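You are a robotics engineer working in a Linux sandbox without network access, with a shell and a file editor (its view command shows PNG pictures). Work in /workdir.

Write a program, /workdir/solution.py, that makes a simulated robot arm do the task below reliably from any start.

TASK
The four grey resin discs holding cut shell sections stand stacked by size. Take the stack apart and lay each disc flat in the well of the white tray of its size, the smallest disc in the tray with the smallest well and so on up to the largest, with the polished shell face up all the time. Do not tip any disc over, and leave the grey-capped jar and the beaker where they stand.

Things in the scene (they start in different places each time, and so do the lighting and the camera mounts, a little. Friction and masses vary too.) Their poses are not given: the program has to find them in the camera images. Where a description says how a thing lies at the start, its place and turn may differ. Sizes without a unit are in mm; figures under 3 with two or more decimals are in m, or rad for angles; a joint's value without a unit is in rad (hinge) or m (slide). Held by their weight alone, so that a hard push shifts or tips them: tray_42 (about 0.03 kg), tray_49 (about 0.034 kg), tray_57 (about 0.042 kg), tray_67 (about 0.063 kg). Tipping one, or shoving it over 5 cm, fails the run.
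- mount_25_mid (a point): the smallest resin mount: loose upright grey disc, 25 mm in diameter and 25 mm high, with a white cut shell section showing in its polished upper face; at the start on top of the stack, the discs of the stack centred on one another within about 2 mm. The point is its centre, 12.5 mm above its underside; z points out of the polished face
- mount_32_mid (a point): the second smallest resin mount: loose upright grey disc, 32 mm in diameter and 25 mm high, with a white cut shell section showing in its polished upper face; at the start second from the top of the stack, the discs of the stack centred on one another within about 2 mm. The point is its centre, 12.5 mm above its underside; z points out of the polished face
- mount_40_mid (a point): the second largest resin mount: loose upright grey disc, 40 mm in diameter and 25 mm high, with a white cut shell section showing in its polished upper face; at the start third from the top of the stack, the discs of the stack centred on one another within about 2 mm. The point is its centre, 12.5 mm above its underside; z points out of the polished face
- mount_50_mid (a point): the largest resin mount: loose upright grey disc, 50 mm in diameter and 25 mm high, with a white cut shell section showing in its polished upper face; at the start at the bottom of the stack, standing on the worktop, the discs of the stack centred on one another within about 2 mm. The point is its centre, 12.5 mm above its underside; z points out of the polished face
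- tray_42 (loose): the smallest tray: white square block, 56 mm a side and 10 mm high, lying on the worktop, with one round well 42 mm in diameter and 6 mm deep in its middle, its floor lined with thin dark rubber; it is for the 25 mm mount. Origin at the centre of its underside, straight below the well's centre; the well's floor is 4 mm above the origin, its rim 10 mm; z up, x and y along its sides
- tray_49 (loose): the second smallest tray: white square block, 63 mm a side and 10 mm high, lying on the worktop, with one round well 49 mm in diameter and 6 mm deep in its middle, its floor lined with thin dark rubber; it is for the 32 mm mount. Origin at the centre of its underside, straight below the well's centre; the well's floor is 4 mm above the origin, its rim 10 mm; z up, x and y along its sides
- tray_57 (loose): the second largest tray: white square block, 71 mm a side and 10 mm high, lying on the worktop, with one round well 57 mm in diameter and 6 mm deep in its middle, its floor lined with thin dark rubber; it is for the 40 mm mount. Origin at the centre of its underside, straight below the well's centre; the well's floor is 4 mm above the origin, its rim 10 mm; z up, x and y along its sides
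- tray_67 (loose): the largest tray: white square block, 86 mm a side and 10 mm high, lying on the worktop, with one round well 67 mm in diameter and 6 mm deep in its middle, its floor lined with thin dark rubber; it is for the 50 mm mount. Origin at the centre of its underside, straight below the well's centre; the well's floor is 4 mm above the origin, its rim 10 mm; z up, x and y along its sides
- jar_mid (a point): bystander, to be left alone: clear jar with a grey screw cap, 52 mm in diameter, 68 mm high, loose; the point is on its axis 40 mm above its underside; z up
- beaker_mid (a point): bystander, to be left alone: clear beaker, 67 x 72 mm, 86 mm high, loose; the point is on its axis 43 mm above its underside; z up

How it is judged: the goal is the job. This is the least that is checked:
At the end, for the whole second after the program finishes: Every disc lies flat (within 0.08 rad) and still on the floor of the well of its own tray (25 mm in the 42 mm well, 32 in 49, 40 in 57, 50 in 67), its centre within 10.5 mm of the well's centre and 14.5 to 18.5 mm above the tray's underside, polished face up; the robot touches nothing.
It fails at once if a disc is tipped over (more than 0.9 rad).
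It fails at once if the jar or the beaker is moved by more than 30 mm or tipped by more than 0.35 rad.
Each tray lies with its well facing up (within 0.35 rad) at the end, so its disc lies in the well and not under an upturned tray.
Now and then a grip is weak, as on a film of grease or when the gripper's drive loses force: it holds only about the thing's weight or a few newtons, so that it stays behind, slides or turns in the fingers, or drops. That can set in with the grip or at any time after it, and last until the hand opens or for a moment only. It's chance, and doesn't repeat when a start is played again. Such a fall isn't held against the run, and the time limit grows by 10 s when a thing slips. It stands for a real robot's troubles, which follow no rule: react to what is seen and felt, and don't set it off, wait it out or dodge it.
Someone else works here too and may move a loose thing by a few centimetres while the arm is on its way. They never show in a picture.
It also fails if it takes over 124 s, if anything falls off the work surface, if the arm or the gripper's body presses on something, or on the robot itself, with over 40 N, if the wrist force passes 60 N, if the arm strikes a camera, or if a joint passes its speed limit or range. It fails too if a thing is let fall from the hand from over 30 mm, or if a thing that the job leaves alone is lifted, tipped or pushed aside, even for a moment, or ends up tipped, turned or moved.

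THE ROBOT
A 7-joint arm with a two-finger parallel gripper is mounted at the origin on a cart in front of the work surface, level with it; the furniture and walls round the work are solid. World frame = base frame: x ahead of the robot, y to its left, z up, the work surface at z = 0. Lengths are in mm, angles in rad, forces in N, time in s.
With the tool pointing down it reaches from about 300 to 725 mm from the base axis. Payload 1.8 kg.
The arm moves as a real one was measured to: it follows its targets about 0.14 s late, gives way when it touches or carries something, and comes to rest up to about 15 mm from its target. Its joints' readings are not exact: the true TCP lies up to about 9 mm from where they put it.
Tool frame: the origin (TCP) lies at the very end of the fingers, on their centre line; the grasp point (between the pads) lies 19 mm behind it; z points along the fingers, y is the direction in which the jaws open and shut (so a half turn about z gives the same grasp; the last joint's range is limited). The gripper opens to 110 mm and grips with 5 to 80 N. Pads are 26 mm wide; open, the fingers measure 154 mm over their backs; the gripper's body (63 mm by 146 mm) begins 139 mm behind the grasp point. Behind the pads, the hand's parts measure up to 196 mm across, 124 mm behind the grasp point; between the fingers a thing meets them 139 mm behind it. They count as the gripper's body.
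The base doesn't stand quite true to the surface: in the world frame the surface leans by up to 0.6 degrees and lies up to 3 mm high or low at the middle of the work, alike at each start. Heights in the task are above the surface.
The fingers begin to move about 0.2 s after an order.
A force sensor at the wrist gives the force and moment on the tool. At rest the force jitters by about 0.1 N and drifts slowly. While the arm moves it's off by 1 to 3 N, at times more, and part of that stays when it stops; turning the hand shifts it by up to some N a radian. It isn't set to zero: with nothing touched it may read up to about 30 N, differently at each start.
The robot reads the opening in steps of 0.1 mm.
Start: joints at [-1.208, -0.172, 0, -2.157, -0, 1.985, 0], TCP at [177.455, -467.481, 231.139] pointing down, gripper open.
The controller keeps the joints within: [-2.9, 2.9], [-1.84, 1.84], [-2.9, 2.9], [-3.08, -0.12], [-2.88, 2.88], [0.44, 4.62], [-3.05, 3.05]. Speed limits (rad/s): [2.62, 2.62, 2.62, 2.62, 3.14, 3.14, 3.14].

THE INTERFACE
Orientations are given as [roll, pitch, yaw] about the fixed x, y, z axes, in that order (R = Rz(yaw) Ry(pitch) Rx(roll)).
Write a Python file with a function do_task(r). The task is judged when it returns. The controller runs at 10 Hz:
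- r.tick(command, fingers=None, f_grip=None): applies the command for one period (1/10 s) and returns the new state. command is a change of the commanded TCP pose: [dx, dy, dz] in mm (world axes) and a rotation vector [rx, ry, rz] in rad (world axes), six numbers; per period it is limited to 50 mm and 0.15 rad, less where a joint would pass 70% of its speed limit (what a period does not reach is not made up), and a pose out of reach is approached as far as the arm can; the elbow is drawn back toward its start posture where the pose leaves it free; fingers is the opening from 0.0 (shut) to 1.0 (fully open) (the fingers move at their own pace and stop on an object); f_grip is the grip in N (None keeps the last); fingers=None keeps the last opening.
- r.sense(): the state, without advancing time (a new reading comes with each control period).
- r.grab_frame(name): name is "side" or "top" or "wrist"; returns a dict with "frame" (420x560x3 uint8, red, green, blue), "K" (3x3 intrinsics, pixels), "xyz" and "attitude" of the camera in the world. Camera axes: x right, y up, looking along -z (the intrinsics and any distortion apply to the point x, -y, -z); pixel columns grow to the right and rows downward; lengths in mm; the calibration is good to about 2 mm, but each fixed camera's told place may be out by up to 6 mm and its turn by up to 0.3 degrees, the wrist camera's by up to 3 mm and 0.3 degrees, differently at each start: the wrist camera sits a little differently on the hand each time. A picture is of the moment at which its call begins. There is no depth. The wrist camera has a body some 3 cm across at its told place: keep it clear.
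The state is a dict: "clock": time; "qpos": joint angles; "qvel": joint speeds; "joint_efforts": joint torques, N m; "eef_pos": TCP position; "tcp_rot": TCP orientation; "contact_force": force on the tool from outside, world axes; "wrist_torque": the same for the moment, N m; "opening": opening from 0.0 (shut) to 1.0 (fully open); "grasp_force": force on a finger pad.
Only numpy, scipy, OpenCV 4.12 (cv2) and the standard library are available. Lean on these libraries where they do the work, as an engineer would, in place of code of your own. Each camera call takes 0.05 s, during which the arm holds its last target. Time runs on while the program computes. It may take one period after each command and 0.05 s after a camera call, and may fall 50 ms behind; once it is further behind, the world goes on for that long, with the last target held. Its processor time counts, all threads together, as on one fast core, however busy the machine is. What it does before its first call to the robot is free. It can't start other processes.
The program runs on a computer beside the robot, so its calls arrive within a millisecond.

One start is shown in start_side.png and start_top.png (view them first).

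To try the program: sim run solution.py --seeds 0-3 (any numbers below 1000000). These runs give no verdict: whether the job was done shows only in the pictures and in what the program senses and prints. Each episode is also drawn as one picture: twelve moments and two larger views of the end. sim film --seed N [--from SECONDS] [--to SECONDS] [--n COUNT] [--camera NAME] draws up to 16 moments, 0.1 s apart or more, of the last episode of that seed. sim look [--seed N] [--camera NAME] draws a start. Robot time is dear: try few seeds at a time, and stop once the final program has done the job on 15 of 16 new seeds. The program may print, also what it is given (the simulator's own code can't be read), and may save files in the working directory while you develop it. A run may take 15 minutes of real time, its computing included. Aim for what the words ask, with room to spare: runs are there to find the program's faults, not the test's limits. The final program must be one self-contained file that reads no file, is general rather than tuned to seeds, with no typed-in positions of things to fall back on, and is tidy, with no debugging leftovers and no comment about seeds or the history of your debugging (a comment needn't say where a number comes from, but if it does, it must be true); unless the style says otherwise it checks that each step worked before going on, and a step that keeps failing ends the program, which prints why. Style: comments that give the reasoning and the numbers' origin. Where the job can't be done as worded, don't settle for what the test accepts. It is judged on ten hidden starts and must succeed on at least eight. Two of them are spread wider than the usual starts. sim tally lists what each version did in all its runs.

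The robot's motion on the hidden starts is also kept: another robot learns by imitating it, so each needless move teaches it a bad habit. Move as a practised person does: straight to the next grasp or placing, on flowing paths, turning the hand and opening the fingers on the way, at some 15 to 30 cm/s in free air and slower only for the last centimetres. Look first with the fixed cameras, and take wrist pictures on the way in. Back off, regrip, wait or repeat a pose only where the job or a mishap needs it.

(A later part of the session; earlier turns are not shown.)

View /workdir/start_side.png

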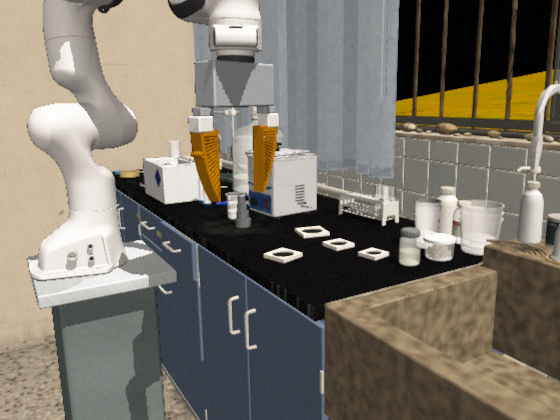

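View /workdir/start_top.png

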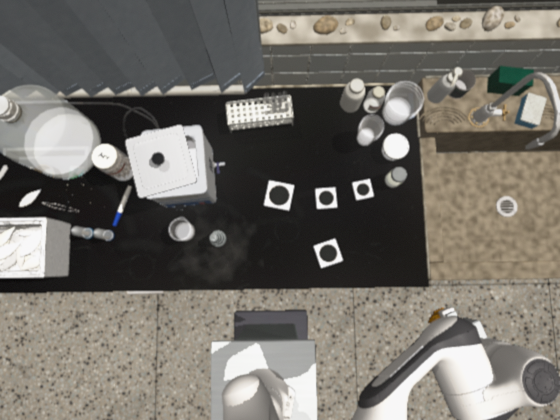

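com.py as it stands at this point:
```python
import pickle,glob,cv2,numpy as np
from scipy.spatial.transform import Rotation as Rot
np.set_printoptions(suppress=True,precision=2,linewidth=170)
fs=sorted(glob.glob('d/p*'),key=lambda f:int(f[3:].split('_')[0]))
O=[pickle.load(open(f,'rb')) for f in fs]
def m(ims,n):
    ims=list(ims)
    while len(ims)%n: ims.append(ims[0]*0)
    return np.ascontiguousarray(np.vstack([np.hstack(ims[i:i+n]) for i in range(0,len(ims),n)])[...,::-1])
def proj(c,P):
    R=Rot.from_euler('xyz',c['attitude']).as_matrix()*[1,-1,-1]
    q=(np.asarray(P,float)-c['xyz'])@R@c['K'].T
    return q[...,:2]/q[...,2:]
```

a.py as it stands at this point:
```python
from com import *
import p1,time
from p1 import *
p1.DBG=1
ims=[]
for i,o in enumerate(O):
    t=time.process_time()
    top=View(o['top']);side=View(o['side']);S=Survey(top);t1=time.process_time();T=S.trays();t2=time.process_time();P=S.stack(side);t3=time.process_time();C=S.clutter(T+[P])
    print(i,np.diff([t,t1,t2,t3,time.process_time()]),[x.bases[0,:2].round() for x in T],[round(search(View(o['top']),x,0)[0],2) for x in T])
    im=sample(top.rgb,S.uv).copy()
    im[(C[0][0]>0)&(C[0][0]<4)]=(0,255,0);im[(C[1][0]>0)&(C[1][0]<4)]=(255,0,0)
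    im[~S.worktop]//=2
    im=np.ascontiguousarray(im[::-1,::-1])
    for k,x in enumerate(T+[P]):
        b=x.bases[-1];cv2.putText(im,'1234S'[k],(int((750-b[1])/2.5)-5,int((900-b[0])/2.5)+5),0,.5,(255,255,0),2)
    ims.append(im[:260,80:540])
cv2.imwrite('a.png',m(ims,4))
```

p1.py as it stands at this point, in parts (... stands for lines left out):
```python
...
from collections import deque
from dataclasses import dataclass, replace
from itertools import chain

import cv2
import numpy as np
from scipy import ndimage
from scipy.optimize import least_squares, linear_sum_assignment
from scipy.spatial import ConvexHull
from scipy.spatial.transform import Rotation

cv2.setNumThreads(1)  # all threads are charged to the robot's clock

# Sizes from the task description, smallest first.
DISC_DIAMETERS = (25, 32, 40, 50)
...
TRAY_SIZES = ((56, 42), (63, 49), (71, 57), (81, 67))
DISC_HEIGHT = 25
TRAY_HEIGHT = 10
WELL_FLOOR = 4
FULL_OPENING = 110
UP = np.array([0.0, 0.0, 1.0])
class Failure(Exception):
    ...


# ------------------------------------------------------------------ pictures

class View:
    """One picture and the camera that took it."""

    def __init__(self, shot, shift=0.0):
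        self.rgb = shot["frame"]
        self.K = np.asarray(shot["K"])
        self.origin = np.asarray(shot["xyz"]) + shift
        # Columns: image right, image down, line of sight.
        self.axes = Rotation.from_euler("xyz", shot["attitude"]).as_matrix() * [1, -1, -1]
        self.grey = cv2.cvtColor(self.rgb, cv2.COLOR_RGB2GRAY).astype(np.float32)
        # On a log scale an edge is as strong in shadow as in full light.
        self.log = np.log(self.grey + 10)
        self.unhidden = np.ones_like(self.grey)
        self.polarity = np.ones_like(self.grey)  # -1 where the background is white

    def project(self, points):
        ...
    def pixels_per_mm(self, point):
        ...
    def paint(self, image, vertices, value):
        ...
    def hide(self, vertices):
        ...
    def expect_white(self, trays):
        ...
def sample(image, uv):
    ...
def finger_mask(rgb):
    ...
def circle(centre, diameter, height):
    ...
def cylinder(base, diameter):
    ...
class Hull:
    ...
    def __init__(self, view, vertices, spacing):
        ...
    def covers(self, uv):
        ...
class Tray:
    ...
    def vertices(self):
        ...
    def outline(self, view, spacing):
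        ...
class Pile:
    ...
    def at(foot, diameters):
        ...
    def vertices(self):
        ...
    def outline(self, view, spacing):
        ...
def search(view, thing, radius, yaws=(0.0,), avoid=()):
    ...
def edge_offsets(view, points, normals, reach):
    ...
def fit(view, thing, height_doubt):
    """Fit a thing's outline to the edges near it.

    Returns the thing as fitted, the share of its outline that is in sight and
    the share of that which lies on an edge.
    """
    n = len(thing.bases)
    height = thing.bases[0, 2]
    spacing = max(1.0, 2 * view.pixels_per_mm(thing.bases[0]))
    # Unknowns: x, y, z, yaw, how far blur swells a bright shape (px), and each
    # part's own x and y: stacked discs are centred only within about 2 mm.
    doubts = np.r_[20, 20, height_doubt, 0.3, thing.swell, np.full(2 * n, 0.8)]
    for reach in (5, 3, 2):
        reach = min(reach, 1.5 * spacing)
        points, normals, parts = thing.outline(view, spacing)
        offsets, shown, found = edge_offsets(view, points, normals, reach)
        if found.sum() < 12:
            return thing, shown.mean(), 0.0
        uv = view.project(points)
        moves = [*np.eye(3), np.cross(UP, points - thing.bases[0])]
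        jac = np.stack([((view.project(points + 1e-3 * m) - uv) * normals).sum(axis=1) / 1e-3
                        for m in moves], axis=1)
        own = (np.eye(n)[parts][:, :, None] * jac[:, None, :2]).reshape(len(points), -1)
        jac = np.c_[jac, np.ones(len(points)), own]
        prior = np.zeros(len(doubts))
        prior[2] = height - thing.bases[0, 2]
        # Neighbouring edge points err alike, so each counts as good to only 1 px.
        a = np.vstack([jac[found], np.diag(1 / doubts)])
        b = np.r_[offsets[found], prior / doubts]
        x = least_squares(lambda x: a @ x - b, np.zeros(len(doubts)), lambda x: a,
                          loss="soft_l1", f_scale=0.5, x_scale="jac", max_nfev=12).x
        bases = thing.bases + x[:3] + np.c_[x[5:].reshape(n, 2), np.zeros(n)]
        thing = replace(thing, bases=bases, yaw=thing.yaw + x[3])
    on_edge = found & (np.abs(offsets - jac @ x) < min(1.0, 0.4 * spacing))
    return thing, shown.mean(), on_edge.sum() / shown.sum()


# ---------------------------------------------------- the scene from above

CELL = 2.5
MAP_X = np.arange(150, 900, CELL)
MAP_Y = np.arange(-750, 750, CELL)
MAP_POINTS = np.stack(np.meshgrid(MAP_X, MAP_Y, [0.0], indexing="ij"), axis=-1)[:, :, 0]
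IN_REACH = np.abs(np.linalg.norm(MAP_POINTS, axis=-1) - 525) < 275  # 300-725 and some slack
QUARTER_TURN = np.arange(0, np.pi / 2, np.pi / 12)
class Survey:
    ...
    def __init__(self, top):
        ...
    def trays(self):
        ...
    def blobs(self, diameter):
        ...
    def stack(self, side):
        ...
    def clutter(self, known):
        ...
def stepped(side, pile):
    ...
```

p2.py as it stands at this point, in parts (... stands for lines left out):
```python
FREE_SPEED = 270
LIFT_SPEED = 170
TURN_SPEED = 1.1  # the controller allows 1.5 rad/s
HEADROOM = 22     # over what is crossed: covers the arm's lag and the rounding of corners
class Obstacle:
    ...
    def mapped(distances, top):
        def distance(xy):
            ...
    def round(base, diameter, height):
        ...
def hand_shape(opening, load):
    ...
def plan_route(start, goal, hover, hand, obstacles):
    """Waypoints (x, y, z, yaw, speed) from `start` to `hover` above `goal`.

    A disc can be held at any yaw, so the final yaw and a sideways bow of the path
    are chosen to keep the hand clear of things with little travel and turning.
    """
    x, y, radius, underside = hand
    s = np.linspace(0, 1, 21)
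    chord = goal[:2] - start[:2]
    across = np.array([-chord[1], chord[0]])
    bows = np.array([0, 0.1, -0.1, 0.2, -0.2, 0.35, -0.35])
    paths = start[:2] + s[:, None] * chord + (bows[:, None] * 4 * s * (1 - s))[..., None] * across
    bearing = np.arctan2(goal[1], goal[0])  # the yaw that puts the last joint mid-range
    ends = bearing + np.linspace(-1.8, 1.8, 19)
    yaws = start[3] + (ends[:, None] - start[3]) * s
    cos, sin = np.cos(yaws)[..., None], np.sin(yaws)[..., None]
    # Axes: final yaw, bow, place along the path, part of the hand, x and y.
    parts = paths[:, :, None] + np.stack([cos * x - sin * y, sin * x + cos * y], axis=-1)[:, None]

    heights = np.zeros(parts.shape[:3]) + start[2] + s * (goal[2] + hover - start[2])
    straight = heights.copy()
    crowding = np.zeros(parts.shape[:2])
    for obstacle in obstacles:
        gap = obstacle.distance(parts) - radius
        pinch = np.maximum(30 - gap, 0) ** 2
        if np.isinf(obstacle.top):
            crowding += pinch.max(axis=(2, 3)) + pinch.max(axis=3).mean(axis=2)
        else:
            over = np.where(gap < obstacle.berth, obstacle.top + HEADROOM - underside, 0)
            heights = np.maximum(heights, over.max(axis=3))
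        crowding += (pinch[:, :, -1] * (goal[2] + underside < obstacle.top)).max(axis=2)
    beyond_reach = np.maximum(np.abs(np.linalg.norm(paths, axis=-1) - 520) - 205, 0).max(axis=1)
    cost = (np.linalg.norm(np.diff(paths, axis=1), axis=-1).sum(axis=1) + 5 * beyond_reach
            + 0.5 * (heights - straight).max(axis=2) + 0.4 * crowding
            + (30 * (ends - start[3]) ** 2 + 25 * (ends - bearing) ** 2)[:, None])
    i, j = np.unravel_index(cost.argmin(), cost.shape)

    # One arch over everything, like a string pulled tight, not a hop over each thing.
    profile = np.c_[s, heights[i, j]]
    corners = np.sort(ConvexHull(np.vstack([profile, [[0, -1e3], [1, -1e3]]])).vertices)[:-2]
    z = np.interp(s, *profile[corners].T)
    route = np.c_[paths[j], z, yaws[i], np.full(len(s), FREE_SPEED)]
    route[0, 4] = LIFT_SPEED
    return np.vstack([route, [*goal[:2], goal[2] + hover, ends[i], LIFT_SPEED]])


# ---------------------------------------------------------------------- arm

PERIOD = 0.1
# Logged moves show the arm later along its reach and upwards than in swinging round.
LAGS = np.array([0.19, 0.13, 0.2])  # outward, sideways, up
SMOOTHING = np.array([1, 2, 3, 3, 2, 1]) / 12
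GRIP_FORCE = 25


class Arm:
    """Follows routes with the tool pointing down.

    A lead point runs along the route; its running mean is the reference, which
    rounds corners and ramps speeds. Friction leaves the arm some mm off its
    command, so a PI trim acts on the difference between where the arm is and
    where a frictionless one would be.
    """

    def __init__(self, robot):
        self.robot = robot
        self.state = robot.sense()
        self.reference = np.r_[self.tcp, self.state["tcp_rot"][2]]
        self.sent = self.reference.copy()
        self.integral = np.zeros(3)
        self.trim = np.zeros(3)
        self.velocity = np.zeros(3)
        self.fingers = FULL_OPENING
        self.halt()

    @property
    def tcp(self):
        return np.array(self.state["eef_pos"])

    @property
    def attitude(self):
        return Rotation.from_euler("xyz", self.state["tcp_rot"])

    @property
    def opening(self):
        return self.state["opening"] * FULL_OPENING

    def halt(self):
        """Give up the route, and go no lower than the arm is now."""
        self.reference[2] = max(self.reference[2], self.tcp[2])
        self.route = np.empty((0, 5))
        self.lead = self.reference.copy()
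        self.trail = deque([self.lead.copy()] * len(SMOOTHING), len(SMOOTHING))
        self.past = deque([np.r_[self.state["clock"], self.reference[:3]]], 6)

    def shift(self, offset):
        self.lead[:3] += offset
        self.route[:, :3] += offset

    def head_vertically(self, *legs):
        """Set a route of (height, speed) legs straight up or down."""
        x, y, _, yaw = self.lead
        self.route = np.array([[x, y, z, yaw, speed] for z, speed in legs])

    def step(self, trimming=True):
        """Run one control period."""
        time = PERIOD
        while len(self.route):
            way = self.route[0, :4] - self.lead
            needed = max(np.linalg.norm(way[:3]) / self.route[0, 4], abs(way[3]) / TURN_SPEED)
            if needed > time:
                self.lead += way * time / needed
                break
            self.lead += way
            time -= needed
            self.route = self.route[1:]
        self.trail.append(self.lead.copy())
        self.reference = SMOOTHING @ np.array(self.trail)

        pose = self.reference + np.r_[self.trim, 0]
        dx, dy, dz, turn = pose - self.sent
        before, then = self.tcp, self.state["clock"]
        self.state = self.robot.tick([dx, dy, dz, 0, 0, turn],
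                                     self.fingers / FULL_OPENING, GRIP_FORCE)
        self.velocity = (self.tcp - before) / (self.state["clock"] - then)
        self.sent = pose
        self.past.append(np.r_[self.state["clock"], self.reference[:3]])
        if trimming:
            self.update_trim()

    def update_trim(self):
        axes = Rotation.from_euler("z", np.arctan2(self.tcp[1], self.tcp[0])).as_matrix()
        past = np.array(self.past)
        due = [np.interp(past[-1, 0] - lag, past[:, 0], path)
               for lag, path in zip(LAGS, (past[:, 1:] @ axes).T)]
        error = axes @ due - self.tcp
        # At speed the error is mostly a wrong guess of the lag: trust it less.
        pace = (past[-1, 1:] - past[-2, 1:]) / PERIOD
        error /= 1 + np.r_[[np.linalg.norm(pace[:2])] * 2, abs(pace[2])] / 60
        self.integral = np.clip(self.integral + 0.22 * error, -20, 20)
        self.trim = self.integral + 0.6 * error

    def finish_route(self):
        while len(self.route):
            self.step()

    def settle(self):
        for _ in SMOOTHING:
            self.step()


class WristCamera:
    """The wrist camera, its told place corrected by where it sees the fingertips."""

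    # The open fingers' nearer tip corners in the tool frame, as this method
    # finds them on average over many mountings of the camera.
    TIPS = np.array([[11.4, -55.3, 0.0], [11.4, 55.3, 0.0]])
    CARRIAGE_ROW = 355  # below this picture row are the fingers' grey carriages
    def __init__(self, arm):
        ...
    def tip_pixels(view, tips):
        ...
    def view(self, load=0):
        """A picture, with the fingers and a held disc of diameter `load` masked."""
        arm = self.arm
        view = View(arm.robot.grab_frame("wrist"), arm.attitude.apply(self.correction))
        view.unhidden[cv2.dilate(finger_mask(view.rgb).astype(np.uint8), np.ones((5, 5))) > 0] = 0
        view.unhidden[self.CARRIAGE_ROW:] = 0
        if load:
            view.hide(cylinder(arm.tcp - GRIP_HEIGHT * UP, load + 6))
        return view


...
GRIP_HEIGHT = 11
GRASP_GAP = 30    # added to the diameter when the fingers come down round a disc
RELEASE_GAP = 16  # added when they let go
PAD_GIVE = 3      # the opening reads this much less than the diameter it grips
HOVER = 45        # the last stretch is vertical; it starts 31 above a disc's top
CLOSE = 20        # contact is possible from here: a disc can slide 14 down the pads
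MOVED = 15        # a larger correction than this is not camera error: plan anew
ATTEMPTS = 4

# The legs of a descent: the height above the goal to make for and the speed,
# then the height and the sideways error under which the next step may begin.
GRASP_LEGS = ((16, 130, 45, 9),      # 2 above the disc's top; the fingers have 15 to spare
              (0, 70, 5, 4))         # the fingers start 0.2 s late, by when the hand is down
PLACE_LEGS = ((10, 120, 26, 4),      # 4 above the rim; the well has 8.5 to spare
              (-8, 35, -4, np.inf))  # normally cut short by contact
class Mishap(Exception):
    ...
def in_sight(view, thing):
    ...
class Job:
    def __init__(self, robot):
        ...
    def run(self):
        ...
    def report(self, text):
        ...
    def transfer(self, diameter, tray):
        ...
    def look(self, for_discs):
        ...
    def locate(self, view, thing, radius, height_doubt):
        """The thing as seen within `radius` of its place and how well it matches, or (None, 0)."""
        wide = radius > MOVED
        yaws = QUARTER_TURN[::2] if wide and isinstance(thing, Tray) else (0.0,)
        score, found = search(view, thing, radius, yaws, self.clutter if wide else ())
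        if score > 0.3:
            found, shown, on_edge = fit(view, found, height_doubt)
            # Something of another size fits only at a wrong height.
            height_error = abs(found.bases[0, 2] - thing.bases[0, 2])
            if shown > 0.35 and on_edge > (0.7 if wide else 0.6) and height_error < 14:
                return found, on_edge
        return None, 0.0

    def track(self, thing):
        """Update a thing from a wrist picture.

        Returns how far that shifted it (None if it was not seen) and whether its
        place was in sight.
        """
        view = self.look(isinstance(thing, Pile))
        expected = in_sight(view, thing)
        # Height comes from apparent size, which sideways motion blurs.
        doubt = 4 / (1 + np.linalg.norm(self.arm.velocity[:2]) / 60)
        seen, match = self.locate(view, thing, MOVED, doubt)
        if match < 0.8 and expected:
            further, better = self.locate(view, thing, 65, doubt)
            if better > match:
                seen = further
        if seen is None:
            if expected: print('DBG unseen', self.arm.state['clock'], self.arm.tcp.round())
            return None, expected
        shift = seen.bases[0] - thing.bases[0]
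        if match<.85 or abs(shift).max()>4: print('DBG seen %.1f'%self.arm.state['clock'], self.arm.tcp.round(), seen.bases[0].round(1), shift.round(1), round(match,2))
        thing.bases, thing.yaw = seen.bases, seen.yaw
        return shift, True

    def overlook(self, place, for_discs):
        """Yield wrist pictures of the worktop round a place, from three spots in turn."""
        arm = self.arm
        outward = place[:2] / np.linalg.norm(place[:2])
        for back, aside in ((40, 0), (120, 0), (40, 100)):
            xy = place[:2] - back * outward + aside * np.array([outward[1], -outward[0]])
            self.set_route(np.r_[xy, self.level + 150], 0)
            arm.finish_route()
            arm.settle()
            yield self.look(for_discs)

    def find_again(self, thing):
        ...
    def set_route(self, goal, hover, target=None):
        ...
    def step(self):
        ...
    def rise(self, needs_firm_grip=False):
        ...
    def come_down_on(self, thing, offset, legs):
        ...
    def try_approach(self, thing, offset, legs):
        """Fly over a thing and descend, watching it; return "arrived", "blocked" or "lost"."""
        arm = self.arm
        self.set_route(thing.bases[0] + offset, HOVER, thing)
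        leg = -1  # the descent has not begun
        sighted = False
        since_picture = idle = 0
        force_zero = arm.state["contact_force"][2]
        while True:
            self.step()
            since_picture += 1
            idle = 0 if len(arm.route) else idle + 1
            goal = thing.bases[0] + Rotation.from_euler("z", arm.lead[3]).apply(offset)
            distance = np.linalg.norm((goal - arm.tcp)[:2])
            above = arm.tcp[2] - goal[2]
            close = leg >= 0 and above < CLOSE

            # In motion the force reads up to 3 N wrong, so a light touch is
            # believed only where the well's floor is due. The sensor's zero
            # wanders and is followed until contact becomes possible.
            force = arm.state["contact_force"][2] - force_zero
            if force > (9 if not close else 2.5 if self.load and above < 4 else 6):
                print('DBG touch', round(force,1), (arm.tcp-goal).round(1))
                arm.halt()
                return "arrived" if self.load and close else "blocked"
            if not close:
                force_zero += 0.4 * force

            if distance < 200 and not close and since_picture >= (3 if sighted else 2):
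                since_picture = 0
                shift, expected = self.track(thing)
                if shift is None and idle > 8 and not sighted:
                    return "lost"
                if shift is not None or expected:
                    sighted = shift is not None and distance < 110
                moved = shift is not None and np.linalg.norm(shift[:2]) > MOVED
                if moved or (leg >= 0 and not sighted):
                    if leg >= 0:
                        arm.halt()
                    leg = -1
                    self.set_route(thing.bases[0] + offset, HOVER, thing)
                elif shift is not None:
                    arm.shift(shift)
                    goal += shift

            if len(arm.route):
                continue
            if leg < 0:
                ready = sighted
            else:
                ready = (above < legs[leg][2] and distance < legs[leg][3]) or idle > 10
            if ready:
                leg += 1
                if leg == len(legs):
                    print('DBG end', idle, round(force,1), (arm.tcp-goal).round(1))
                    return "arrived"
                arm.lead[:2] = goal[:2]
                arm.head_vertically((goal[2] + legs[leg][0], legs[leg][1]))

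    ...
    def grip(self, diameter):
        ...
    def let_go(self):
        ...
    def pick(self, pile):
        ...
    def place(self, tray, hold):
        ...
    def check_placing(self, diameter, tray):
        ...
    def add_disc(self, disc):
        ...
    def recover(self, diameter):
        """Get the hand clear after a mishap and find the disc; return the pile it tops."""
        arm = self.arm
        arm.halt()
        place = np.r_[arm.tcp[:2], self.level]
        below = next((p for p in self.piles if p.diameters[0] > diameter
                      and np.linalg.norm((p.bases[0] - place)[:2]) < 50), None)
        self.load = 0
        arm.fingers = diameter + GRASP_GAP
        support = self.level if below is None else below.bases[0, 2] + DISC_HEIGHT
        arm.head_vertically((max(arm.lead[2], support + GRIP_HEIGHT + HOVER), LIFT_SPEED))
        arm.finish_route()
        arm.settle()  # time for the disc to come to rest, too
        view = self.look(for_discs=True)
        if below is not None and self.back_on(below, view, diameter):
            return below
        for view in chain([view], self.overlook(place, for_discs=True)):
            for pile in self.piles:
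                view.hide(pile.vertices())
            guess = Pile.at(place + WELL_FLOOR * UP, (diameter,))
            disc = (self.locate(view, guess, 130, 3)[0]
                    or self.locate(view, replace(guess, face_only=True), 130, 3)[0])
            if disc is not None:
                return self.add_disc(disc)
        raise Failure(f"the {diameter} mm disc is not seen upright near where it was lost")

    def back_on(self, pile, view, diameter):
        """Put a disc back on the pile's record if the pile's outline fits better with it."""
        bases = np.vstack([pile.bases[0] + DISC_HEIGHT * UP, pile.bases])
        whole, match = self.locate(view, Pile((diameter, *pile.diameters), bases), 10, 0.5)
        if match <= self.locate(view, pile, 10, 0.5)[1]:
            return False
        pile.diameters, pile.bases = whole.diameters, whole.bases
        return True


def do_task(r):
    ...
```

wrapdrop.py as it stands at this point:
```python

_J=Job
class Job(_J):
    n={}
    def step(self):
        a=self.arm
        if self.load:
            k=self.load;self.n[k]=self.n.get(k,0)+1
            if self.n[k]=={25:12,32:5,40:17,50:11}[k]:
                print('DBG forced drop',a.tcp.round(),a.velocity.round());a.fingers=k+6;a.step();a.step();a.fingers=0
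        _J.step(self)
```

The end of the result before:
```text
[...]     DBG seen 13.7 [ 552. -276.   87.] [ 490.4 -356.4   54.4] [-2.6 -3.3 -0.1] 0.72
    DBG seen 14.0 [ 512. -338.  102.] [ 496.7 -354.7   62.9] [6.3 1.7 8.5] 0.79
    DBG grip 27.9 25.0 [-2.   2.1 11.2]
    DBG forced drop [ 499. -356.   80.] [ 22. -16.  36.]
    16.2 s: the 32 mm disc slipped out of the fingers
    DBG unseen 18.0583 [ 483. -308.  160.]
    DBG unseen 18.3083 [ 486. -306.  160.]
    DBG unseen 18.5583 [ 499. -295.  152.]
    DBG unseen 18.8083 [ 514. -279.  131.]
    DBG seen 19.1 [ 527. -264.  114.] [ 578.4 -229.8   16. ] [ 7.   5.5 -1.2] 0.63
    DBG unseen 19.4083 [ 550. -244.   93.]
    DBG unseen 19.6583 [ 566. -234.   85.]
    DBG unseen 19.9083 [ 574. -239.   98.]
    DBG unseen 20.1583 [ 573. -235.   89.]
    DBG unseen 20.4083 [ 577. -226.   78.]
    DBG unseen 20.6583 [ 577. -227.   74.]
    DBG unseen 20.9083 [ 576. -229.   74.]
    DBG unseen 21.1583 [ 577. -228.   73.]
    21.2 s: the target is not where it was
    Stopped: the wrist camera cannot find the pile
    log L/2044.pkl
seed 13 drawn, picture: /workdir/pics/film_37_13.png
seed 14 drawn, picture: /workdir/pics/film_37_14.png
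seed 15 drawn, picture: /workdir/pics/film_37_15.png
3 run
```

```bash
cd /workdir; cat > w.py <<'E'
from com import *
import sys
ims=[]
for a in sys.argv[1:]:
    n,ts=a.split(':');log,fr=pickle.load(open('L/%s.pkl'%n,'rb'))
    for t in ts.split(','):
        s,c,_=min(fr,key=lambda f:abs(f[0]['clock']-float(t)))
        im=c['frame'].copy();cv2.putText(im,'%s %.2f z%.0f o%.0f'%(n,s['clock'],s['eef_pos'][2],s['opening']*110),(5,20),0,.6,(255,0,0),2);ims.append(im)
cv2.imwrite('b.png',m(ims,3))
E
python3 w.py 2040:6.5,8,11 2042:30.8,32.5,35 2044:6.3,16.9,17.9; python3 v.py 2044:1.9,2.2,2.6,7.6,13.7,14,14.3,16.9
```

View /workdir/b.png

View /workdir/a.png

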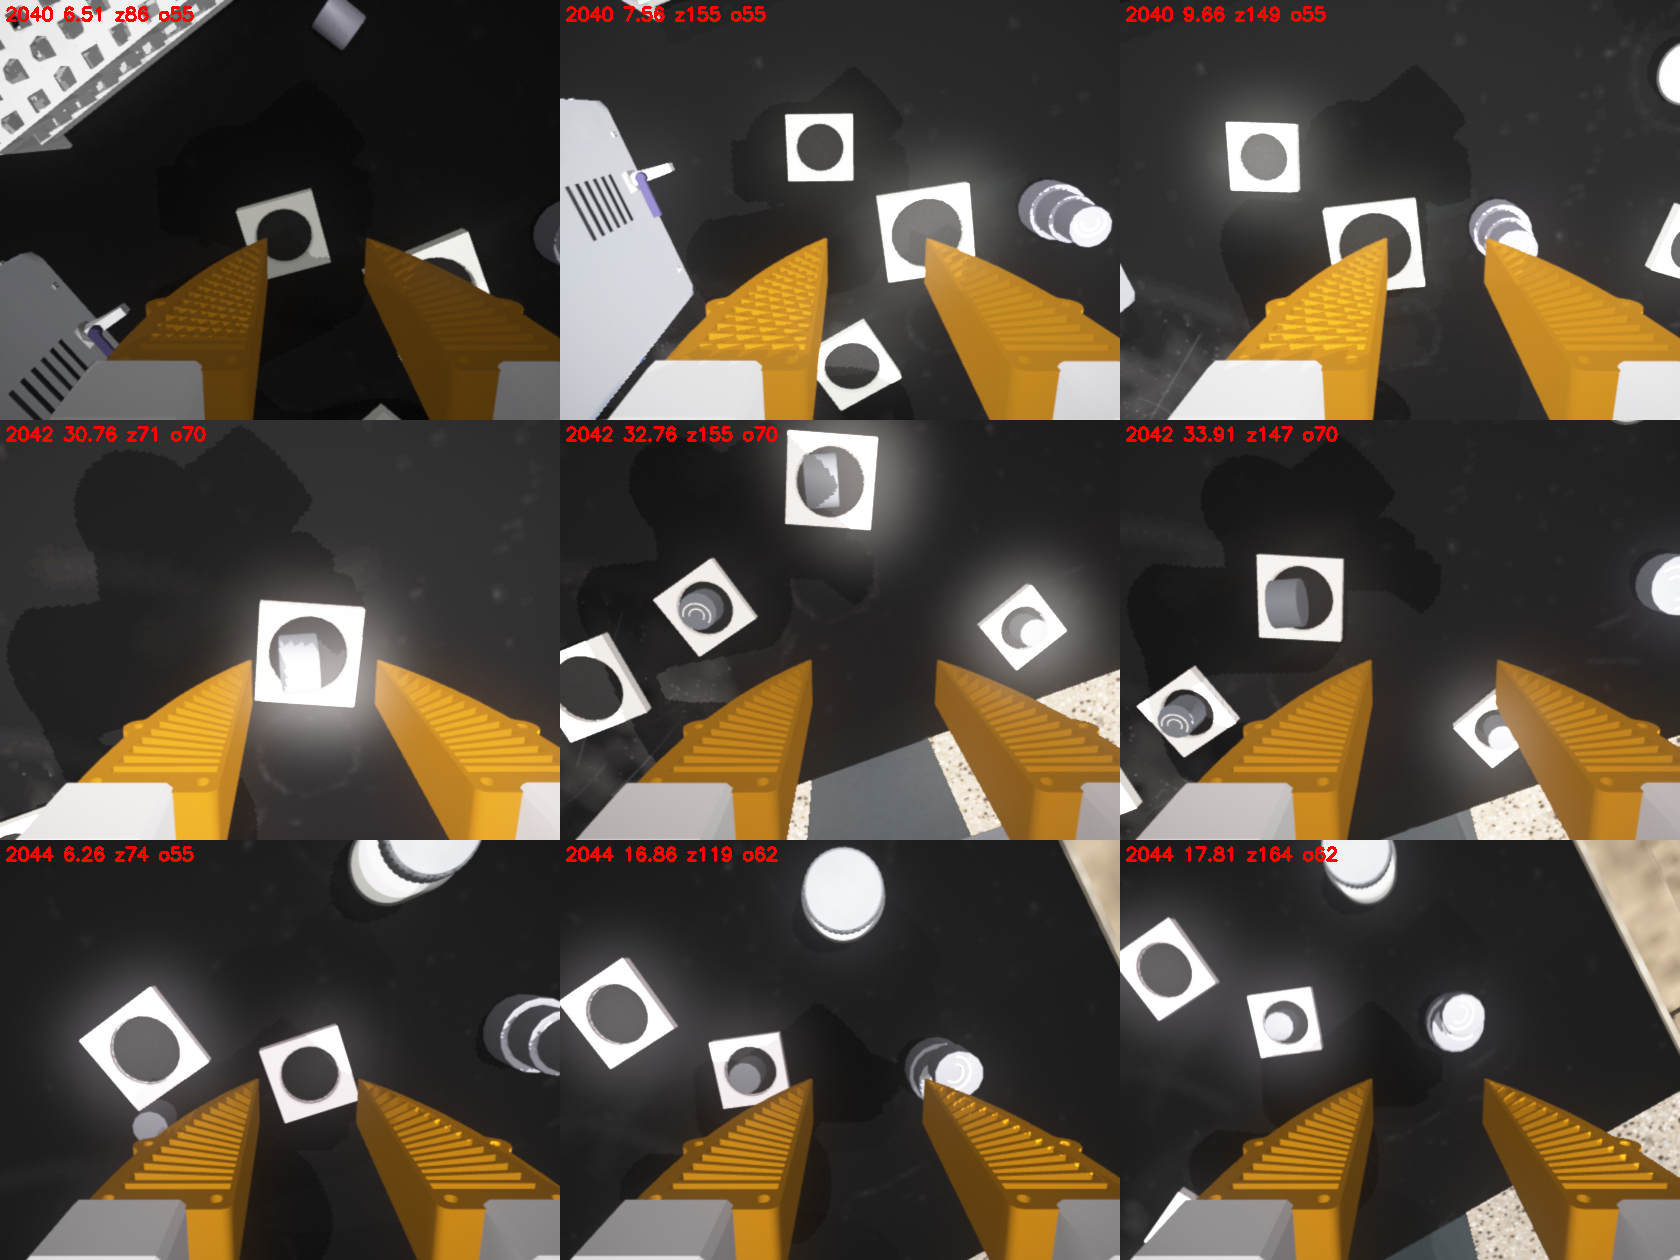

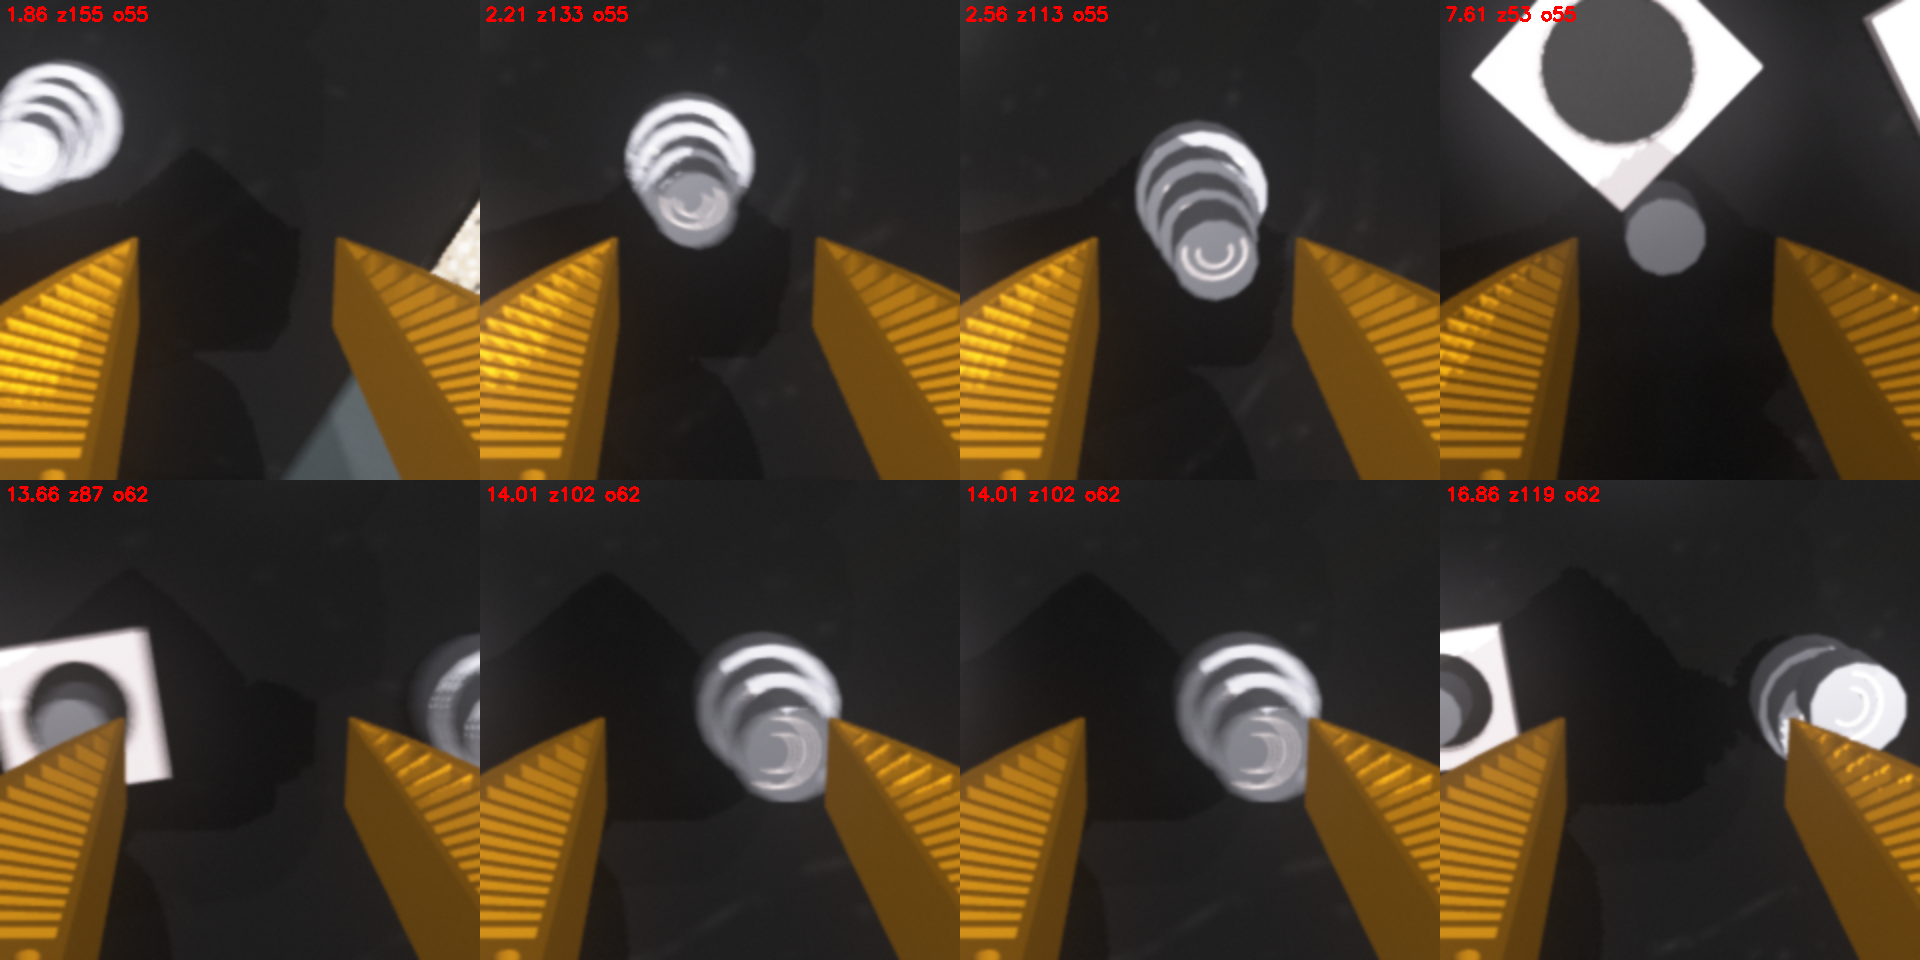

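```bash
cd /workdir; python3 - <<'E'
s=open('p1.py').read()
def rep(a,b):
    global s
    assert s.count(a)==1,(s.count(a),a);s=s.replace(a,b)
rep("""    def __init__(self, shot, shift=0.0):
""","""    def __init__(self, shot, shift=0.0, blur=0.0):
        self.blur = blur  # length of the motion blur, px
""")
rep("0.3, thing.swell, np.full","0.3, thing.swell + view.blur / 4, np.full")
a=s.index("        # Neighbouring edge points");b=s.index("        bases = thing.bases + x[:3]")
s=s[:a]+'''        # Least squares, reweighted against stray edges. Neighbouring edge points
        # err alike, so each counts as good to only 1 px.
        weights = found.astype(float)
        for _ in range(6):
            x = np.linalg.lstsq(np.vstack([jac * weights[:, None], np.diag(1 / doubts)]),
                                np.r_[offsets * weights, prior / doubts], rcond=None)[0]
            misfit = np.abs(offsets - jac @ x)
            weights = found / np.sqrt(1 + misfit ** 2)
'''+s[b:]
rep("(np.abs(offsets - jac @ x) < min(1.0, 0.4 * spacing))","(misfit < min(1.0, 0.4 * spacing) + view.blur / 10)")
rep("import least_squares, linear","import linear")
rep('''# ---------------------------------------------------- the scene from above''','''def face_is_blank(view, disc):
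    """True if a disc's upper face plainly lacks the shell's thin white lines."""
    face = np.zeros_like(view.grey)
    view.paint(face, circle(disc.bases[0], 0.8 * disc.diameters[0], DISC_HEIGHT), 1)
    face = face > 0
    if not view.unhidden[face].all() or view.grey[face].max() > 230:  # hidden, or in glare
        return False
    return cv2.morphologyEx(view.grey, cv2.MORPH_TOPHAT, np.ones((7, 7)))[face].max() < 12


# ---------------------------------------------------- the scene from above''')
open('p1.py','w').write(s)
s=open('p2.py').read()
rep('''        view = View(arm.robot.grab_frame("wrist"), arm.attitude.apply(self.correction))
''','''        view = View(arm.robot.grab_frame("wrist"), arm.attitude.apply(self.correction),
                    self.BLUR * arm.sideways_speed)
''')
rep("    CARRIAGE_ROW = 355","    BLUR = 0.04  # px per mm/s: in dim light, pictures taken at 200 mm/s smear by 8 px\n    CARRIAGE_ROW = 355")
rep("        self.velocity = np.zeros(3)\n","        self.sideways_speed = 0.0\n")
rep('self.velocity = (self.tcp - before) / (self.state["clock"] - then)','self.sideways_speed = np.linalg.norm((self.tcp - before)[:2]) / (self.state["clock"] - then)')
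rep("""        # Height comes from apparent size, which sideways motion blurs.
        doubt = 4 / (1 + np.linalg.norm(self.arm.velocity[:2]) / 60)
""","""        # Height comes from apparent size, which a blurred picture gets wrong.
        doubt = 4 if self.arm.sideways_speed < STEADY else 0.5
""")
rep("ATTEMPTS = 4\n","STEADY = 60       # below this sideways speed a wrist picture is sharp\nATTEMPTS = 4\n")
rep("""        score, found = search(view, thing, radius, yaws, self.clutter if wide else ())
""","""        others = [Obstacle.round(p.bases[-1], p.diameters[-1], 0)
                  for p in self.piles if p is not thing]
        score, found = search(view, thing, radius, yaws, self.clutter + others if wide else ())
""")
rep("        sighted = False\n","        sighted = measured = False  # seen from near by; seen in a sharp picture, too\n")
rep("""            if distance < 200 and not close and since_picture >= (3 if sighted else 2):
""","""            steady = arm.sideways_speed < STEADY and distance < 30
            if (steady and not measured) or (distance < 200 and not close and since_picture >= 3):
""")
rep("""                if shift is None and idle > 8 and not sighted:
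""","""                if shift is None and idle > 8:
""")
rep("""                moved = shift is not None and""","""                    measured = sighted and steady
                moved = shift is not None and""")
rep("""                    leg = -1
                    self.set_route""","""                    leg, measured = -1, False
                    self.set_route""")
rep("ready = (above < legs[leg][2] and distance < legs[leg][3]) or idle > 10","lined_up = above < legs[leg][2] and distance < legs[leg][3]\n                ready = measured and (lined_up or idle > 10)")
rep("""            if disc is not None:
                return self.add_disc(disc)
""","""            if disc is not None:
                if face_is_blank(view, disc):
                    raise Failure(f"the {diameter} mm disc fell on its polished face")
                return self.add_disc(disc)
""")
a=s.index("        bases = np.vstack([pile.bases[0] + DISC_HEIGHT * UP");b=s.index("        pile.diameters, pile.bases = whole")
s=s[:a]+'''        centred = Pile((diameter,), pile.bases[:1] + DISC_HEIGHT * UP)
        askew = search(view, replace(centred, face_only=True), 20)[1]
        fits = [fit(view, Pile((diameter, *pile.diameters), np.vstack([top.bases, pile.bases])), 0.5)
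                for top in (centred, askew)]
        whole, _, on_edge = max(fits, key=lambda result: result[2])
        if on_edge <= max(0.6, fit(view, pile, 0.5)[2]):
            return False
'''+s[b:]
open('p2.py','w').write(s)
E
sed -i 's/,a.velocity.round()//' wrapdrop.py
cat > a.py <<'E'
from com import *
G={'__name__':'__main__'};exec(open('p1.py').read()+open('p2.py').read(),G);globals().update(G)
sets=[(o['top'],o['side']) for o in O]
for f in sorted(glob.glob('L/*.pkl')):
    log,fr=pickle.load(open(f,'rb'));sets.append((fr[0][1],fr[1][1]))
seen=set()
for t,sd in sets:
    k=tuple(t['xyz'].round())
    if k in seen: continue
    seen.add(k);top=View(t);side=View(sd);S=Survey(top);out=[]
    for place in S.blobs(50):
        _,p=search(top,Pile.at(place,DISC_DIAMETERS),18);p,_,a=fit(top,p,.1);p=Pile.at(p.bases[-1],DISC_DIAMETERS);b=stepped(side,p)
        out.append((round(a+b,2),round(a,2),p.bases[-1]))
    out.sort(key=lambda x:-x[0]);o2=next(o for o in out if np.linalg.norm(o[2]-out[0][2])>30)
    print(*out[0],*o2,len(out))
E
python3 a.py
cat p1.py p2.py wrap.py > dev.py; sim run dev.py --seeds 15-18 | grep -v "DBG seen.* \(0.9[0-9]*\|1.0\)$"
```

```text
1.84 1.0 [555.01 -50.06   0.  ] 1.23 0.57 [ 659.92 -373.54    0.  ] 9
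1.54 0.83 [504.15 147.8   -0.  ] 1.12 0.48 [ 636.91 -321.15    0.  ] 12
1.7 0.75 [ 369.02 -261.77    0.  ] 1.13 0.49 [ 612.77 -410.6     0.  ] 11
1.93 0.96 [ 594.44 -291.01    0.  ] 1.16 0.52 [ 618.04 -413.6     0.  ] 11
1.77 1.0 [579.63 -51.23   0.  ] 1.29 0.6 [ 661.59 -368.01    0.  ] 18
1.85 0.95 [ 671.58 -147.33    0.  ] 1.3 0.56 [ 609.31 -340.11    0.  ] 12
1.71 0.88 [ 534.31 -132.43    0.  ] 1.16 0.53 [ 644.21 -409.09    0.  ] 14
1.67 0.88 [ 489.51 -393.41   -0.  ] 1.05 0.48 [ 640.29 -392.94    0.  ] 18
1.76 0.85 [ 500.03 -259.12    0.  ] 1.16 0.52 [418.5  253.51   0.  ] 13
1.73 0.88 [ 406.5  -247.88    0.  ] 1.13 0.55 [ 612.62 -404.19    0.  ] 13
1.74 0.96 [ 682.25 -190.76    0.  ] 1.26 0.57 [ 606.81 -384.54    0.  ] 13
1.62 0.94 [542.38  36.95   0.  ] 1.08 0.51 [ 643.86 -425.91    0.  ] 10
1.71 0.94 [553.69  89.12   0.  ] 1.12 0.42 [ 604.85 -334.93    0.  ] 13
1.85 0.94 [ 584.12 -187.96    0.  ] 1.21 0.52 [ 683.14 -365.37    0.  ] 9
1.83 0.84 [ 458.75 -403.33    0.  ] 1.21 0.58 [ 620.15 -410.68    0.  ] 13
1.73 0.82 [ 489.37 -351.85   -0.  ] 1.18 0.47 [ 636.78 -357.02    0.  ] 11
seed 15: ran (32.82 s, 0.17 s of it while the program computed)
  peaks (forces smoothed over 0.04 s; joint_speed as a share of its limit): {'wrist_N': 6.06, 'joint_speed': 0.23}
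  printed:
    DBG end 5 0.3 [ 1.5 -2.   4.9]
    DBG grip 21.9 25.1 [ 0.7 -0.9 11.4]
    DBG touch 12.3 [-0.9 -0.1 -4.6]
    DBG placed 0.7
    7.4 s: the 25 mm disc lies in its well, 1.6 mm off centre
    DBG seen 8.1 [ 555. -273.   86.] [ 490.5 -357.1   52.1] [-1.  -4.2  0. ] 0.83
    DBG end 5 -0.4 [-0.6 -0.2  4.2]
    DBG grip 29.0 25.0 [-0.5 -0.1 12.4]
    10.2 s: the grip on the 32 mm disc is weak: gripping again
    DBG touch 3.3 [ 0.8 -1.  -3.8]
    DBG placed 0.46
    DBG placed 0.46
    DBG placed 0.75
    14.8 s: the 32 mm disc lies in its well, 2.6 mm off centre
    DBG end 6 -1.3 [-1.8  1.6  2. ]
    DBG grip 35.8 25.0 [-1.5  1.5 12. ]
    DBG touch 6.1 [ 0.3  1.  -4.5]
    DBG placed 0.73
    22.4 s: the 40 mm disc lies in its well, 1.6 mm off centre
    DBG seen 23.8 [ 474. -252.   60.] [ 493.2 -359.7    1.4] [ 0.5 -6.4  0. ] 0.83
    DBG seen 24.1 [ 482. -326.   58.] [ 492.9 -356.2    1.4] [-0.3  3.5  0. ] 0.78
    DBG end 5 -0.1 [-0.3 -0.7  3.9]
    DBG grip 46.1 25.0 [ 0.8  1.  10.6]
    DBG touch 9.2 [-0.1  0.3 -3.6]
    DBG placed 0.72
    30.9 s: the 50 mm disc lies in its well, 0.7 mm off centre
    log L/2160.pkl
seed 16: ran (32.72 s, 0.17 s of it while the program computed)
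  peaks (forces smoothed over 0.04 s; joint_speed as a share of its limit): {'wrist_N': 5.92, 'joint_speed': 0.22}; upsets: ['tray_42 was moved 20 mm at 2.0 s']
  printed:
    DBG end 5 -0.4 [ 0.9 -0.6  3.1]
    DBG grip 21.8 25.0 [ 1.1 -0.6 12.5]
    DBG seen 4.7 [ 546. -244.  129.] [ 656.9 -196.8    9. ] [27.   3.3  6. ] 0.0
    DBG touch 11.2 [-0.2 -2.3 -4.1]
    DBG placed 0.46
    DBG placed 0.44
    DBG placed 0.47
    DBG placed 0.47
    7.5 s: the 25 mm disc is not seen where it was set down
    9.3 s: the 25 mm disc lies in its well, 1.5 mm off centre
    DBG end 6 -1.1 [-1.8  0.6  2.6]
    DBG grip 28.9 25.0 [-1.4  0.6 12.7]
    DBG touch 5.8 [ 0.1 -0.  -3.6]
    DBG placed 0.61
    15.4 s: the 32 mm disc lies in its well, 1.6 mm off centre
    DBG end 5 -0.2 [-1.2  0.3  4.8]
    DBG grip 37.0 25.0 [-0.8  0.7 12.4]
    DBG end 5 0.1 [-0.4  0.3 -5.1]
    DBG placed 0.45
    DBG placed 0.28
    DBG placed 0.68
    22.3 s: the 40 mm disc lies in its well, 1.0 mm off centre
    DBG end 5 -0.4 [-1.6  0.9  2.7]
    DBG grip 45.6 25.0 [ 0.   0.3 12.7]
    26.1 s: the grip on the 50 mm disc is weak: gripping again
    DBG touch 7.9 [-0. -0. -3.]
    DBG placed 0.68
    30.8 s: the 50 mm disc lies in its well, 1.3 mm off centre
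    log L/2159.pkl
seed 17: ran (35.37 s, 0.17 s of it while the program computed)
  peaks (forces smoothed over 0.04 s; joint_speed as a share of its limit): {'wrist_N': 5.67, 'joint_speed': 0.33}
  printed:
    DBG seen 3.7 [447. 167. 111.] [449.7 165.   74.8] [-0.5 -0.2 -0.2] 0.83
    DBG end 6 0.8 [1.6 2.2 3.3]
    DBG grip 21.9 25.0 [ 0.6  1.3 11.6]
    DBG end 4 -0.1 [ 0.4  1.  -4.8]
    DBG placed 0.9
    9.9 s: the 25 mm disc lies in its well, 1.6 mm off centre
    DBG end 6 -1.0 [-1.1 -0.2  3. ]
    DBG grip 28.9 25.0 [-0.9  0.8 13.2]
    DBG end 5 1.2 [ 0.1 -0.  -4.7]
    DBG placed 0.69
    18.4 s: the 32 mm disc lies in its well, 1.7 mm off centre
    DBG end 6 -0.9 [-0.7 -0.1  2.8]
    DBG grip 37.0 25.0 [-0.3  0.3 13.1]
    DBG end 4 0.8 [ 0.3 -0.3 -4.5]
    DBG placed 0.86
    25.7 s: the 40 mm disc lies in its well, 1.4 mm off centre
    DBG end 6 -0.3 [-0.5  0.3  3.8]
    DBG grip 45.8 25.0 [-0.2 -0.3 11.6]
    DBG touch 7.3 [ 0.3 -0.9 -3.3]
    DBG placed 0.79
    33.4 s: the 50 mm disc lies in its well, 2.2 mm off centre
    log L/2163.pkl
seed 18: ran (27.72 s, 0.78 s of it while the program computed)
  peaks (forces smoothed over 0.04 s; joint_speed as a share of its limit): {'wrist_N': 10.65, 'joint_speed': 0.25}; upsets: ['tray_42 was moved 35 mm at 5.5 s']
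  printed:
    DBG end 6 0.0 [2.4 0.7 4.3]
    DBG grip 21.8 25.0 [ 1.   0.4 12. ]
    DBG seen 5.8 [461.  -2. 127.] [575.  133.    2.7] [30.6 16.2  0.4] 0.0
    DBG seen 6.9 [548. 126. 118.] [576.  130.8   4.2] [ 0.1 -0.4  0.1] 0.77
    DBG seen 7.1 [566. 131. 100.] [ 5.753e+02  1.299e+02 -3.000e-01] [-0.7 -0.9 -4.4] 0.65
    DBG unseen 7.4583 [574. 131.  62.]
    DBG unseen 7.6083 [578. 131.  57.]
    DBG unseen 7.7583 [580. 132.  59.]
    DBG unseen 7.9083 [580. 132.  63.]
    DBG unseen 8.0583 [580. 130.  69.]
    DBG unseen 8.2083 [579. 129.  80.]
    DBG unseen 8.3583 [579. 128.  91.]
    DBG unseen 8.5083 [579. 128.  98.]
    DBG unseen 8.6583 [578. 129.  98.]
    DBG unseen 8.8083 [575. 128.  94.]
    DBG unseen 8.9583 [574. 128.  84.]
    DBG unseen 9.1083 [574. 128.  72.]
    DBG unseen 9.2583 [575. 129.  64.]
    DBG unseen 9.4083 [575. 129.  62.]
    DBG unseen 9.5583 [575. 129.  62.]
    DBG unseen 9.7083 [575. 129.  61.]
    9.7 s: the target is not where it was
    DBG seen 11.4 [535. 121. 146.] [575.6 130.8   4.7] [0.5 0.4 0.8] 0.82
    DBG seen 11.8 [554. 128. 124.] [575.8 131.1   4.6] [ 0.2  0.3 -0.1] 0.73
    DBG seen 12.0 [568. 131.  85.] [575.3 130.   -1.5] [-0.5 -1.1 -6. ] 0.62
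    DBG unseen 12.375 [577. 133.  57.]
    DBG unseen 12.525 [579. 132.  57.]
    DBG unseen 12.675 [579. 132.  57.]
    DBG unseen 12.825 [578. 132.  58.]
    DBG unseen 12.975 [577. 132.  64.]
    DBG unseen 13.125 [577. 131.  76.]
    DBG unseen 13.275 [578. 131.  90.]
    DBG unseen 13.425 [578. 130.  99.]
    DBG unseen 13.575 [578. 131.  99.]
    DBG unseen 13.725 [575. 130.  96.]
    DBG unseen 13.875 [573. 129.  87.]
    DBG unseen 14.025 [573. 129.  76.]
    DBG unseen 14.175 [574. 130.  66.]
    DBG unseen 14.325 [574. 130.  61.]
    DBG unseen 14.475 [575. 130.  61.]
    DBG unseen 14.625 [575. 130.  61.]
    DBG unseen 14.775 [575. 130.  61.]
    14.8 s: the target is not where it was
    DBG seen 16.5 [535. 120. 146.] [575.6 130.9   4.6] [0.6 0.3 0.5] 0.82
    DBG seen 16.8 [555. 126. 124.] [575.8 131.2   4.5] [ 0.2  0.4 -0.1] 0.72
    DBG seen 17.1 [568. 130.  85.] [575.4 130.8   2.9] [-0.4 -0.4 -1.6] 0.62
    DBG unseen 17.4083 [577. 132.  57.]
    DBG unseen 17.5583 [579. 133.  57.]
    DBG unseen 17.7083 [579. 133.  57.]
    DBG unseen 17.8583 [578. 132.  58.]
    DBG unseen 18.0083 [577. 132.  64.]
    DBG unseen 18.1583 [578. 132.  76.]
    DBG unseen 18.3083 [578. 131.  90.]
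    DBG unseen 18.4583 [578. 130.  98.]
    DBG unseen 18.6083 [578. 130.  99.]
    DBG unseen 18.7583 [576. 130.  96.]
    DBG unseen 18.9083 [574. 130.  88.]
    DBG unseen 19.0583 [573. 130.  77.]
    DBG unseen 19.2083 [574. 131.  69.]
    DBG unseen 19.3583 [574. 131.  65.]
    DBG unseen 19.5083 [575. 131.  65.]
    DBG unseen 19.6583 [575. 131.  65.]
    DBG unseen 19.8083 [575. 131.  65.]
    19.8 s: the target is not where it was
    DBG seen 21.5 [535. 121. 146.] [575.6 130.9   4.8] [0.6 0.3 0.5] 0.83
    DBG seen 21.9 [555. 127. 124.] [575.8 131.3   4.6] [ 0.2  0.3 -0.2] 0.73
    DBG seen 22.1 [568. 130.  85.] [575.4 130.7   2.4] [-0.4 -0.5 -2.3] 0.62
    DBG unseen 22.4833 [577. 132.  57.]
    DBG unseen 22.6333 [579. 133.  57.]
    DBG unseen 22.7833 [579. 133.  57.]
    DBG unseen 22.9333 [578. 132.  58.]
    DBG unseen 23.0833 [577. 132.  64.]
    DBG unseen 23.2333 [577. 131.  75.]
    DBG unseen 23.3833 [578. 131.  89.]
    DBG unseen 23.5333 [578. 130.  98.]
    DBG unseen 23.7333 [578. 130.  99.]
    DBG unseen 23.8833 [576. 130.  97.]
    DBG unseen 24.0333 [574. 129.  88.]
    DBG unseen 24.1833 [574. 130.  77.]
    DBG unseen 24.3333 [574. 130.  68.]
    DBG unseen 24.4833 [575. 130.  65.]
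    DBG unseen 24.6333 [575. 130.  65.]
    DBG unseen 24.7833 [575. 130.  65.]
    DBG unseen 24.9333 [575. 130.  65.]
    24.9 s: the target is not where it was
    Stopped: the hand cannot get down to the tray
    log L/2164.pkl
seed 15 drawn, picture: /workdir/pics/film_41_15.png
seed 16 drawn, picture: /workdir/pics/film_41_16.png
seed 17 drawn, picture: /workdir/pics/film_41_17.png
seed 18 drawn, picture: /workdir/pics/film_41_18.png
4 run
```

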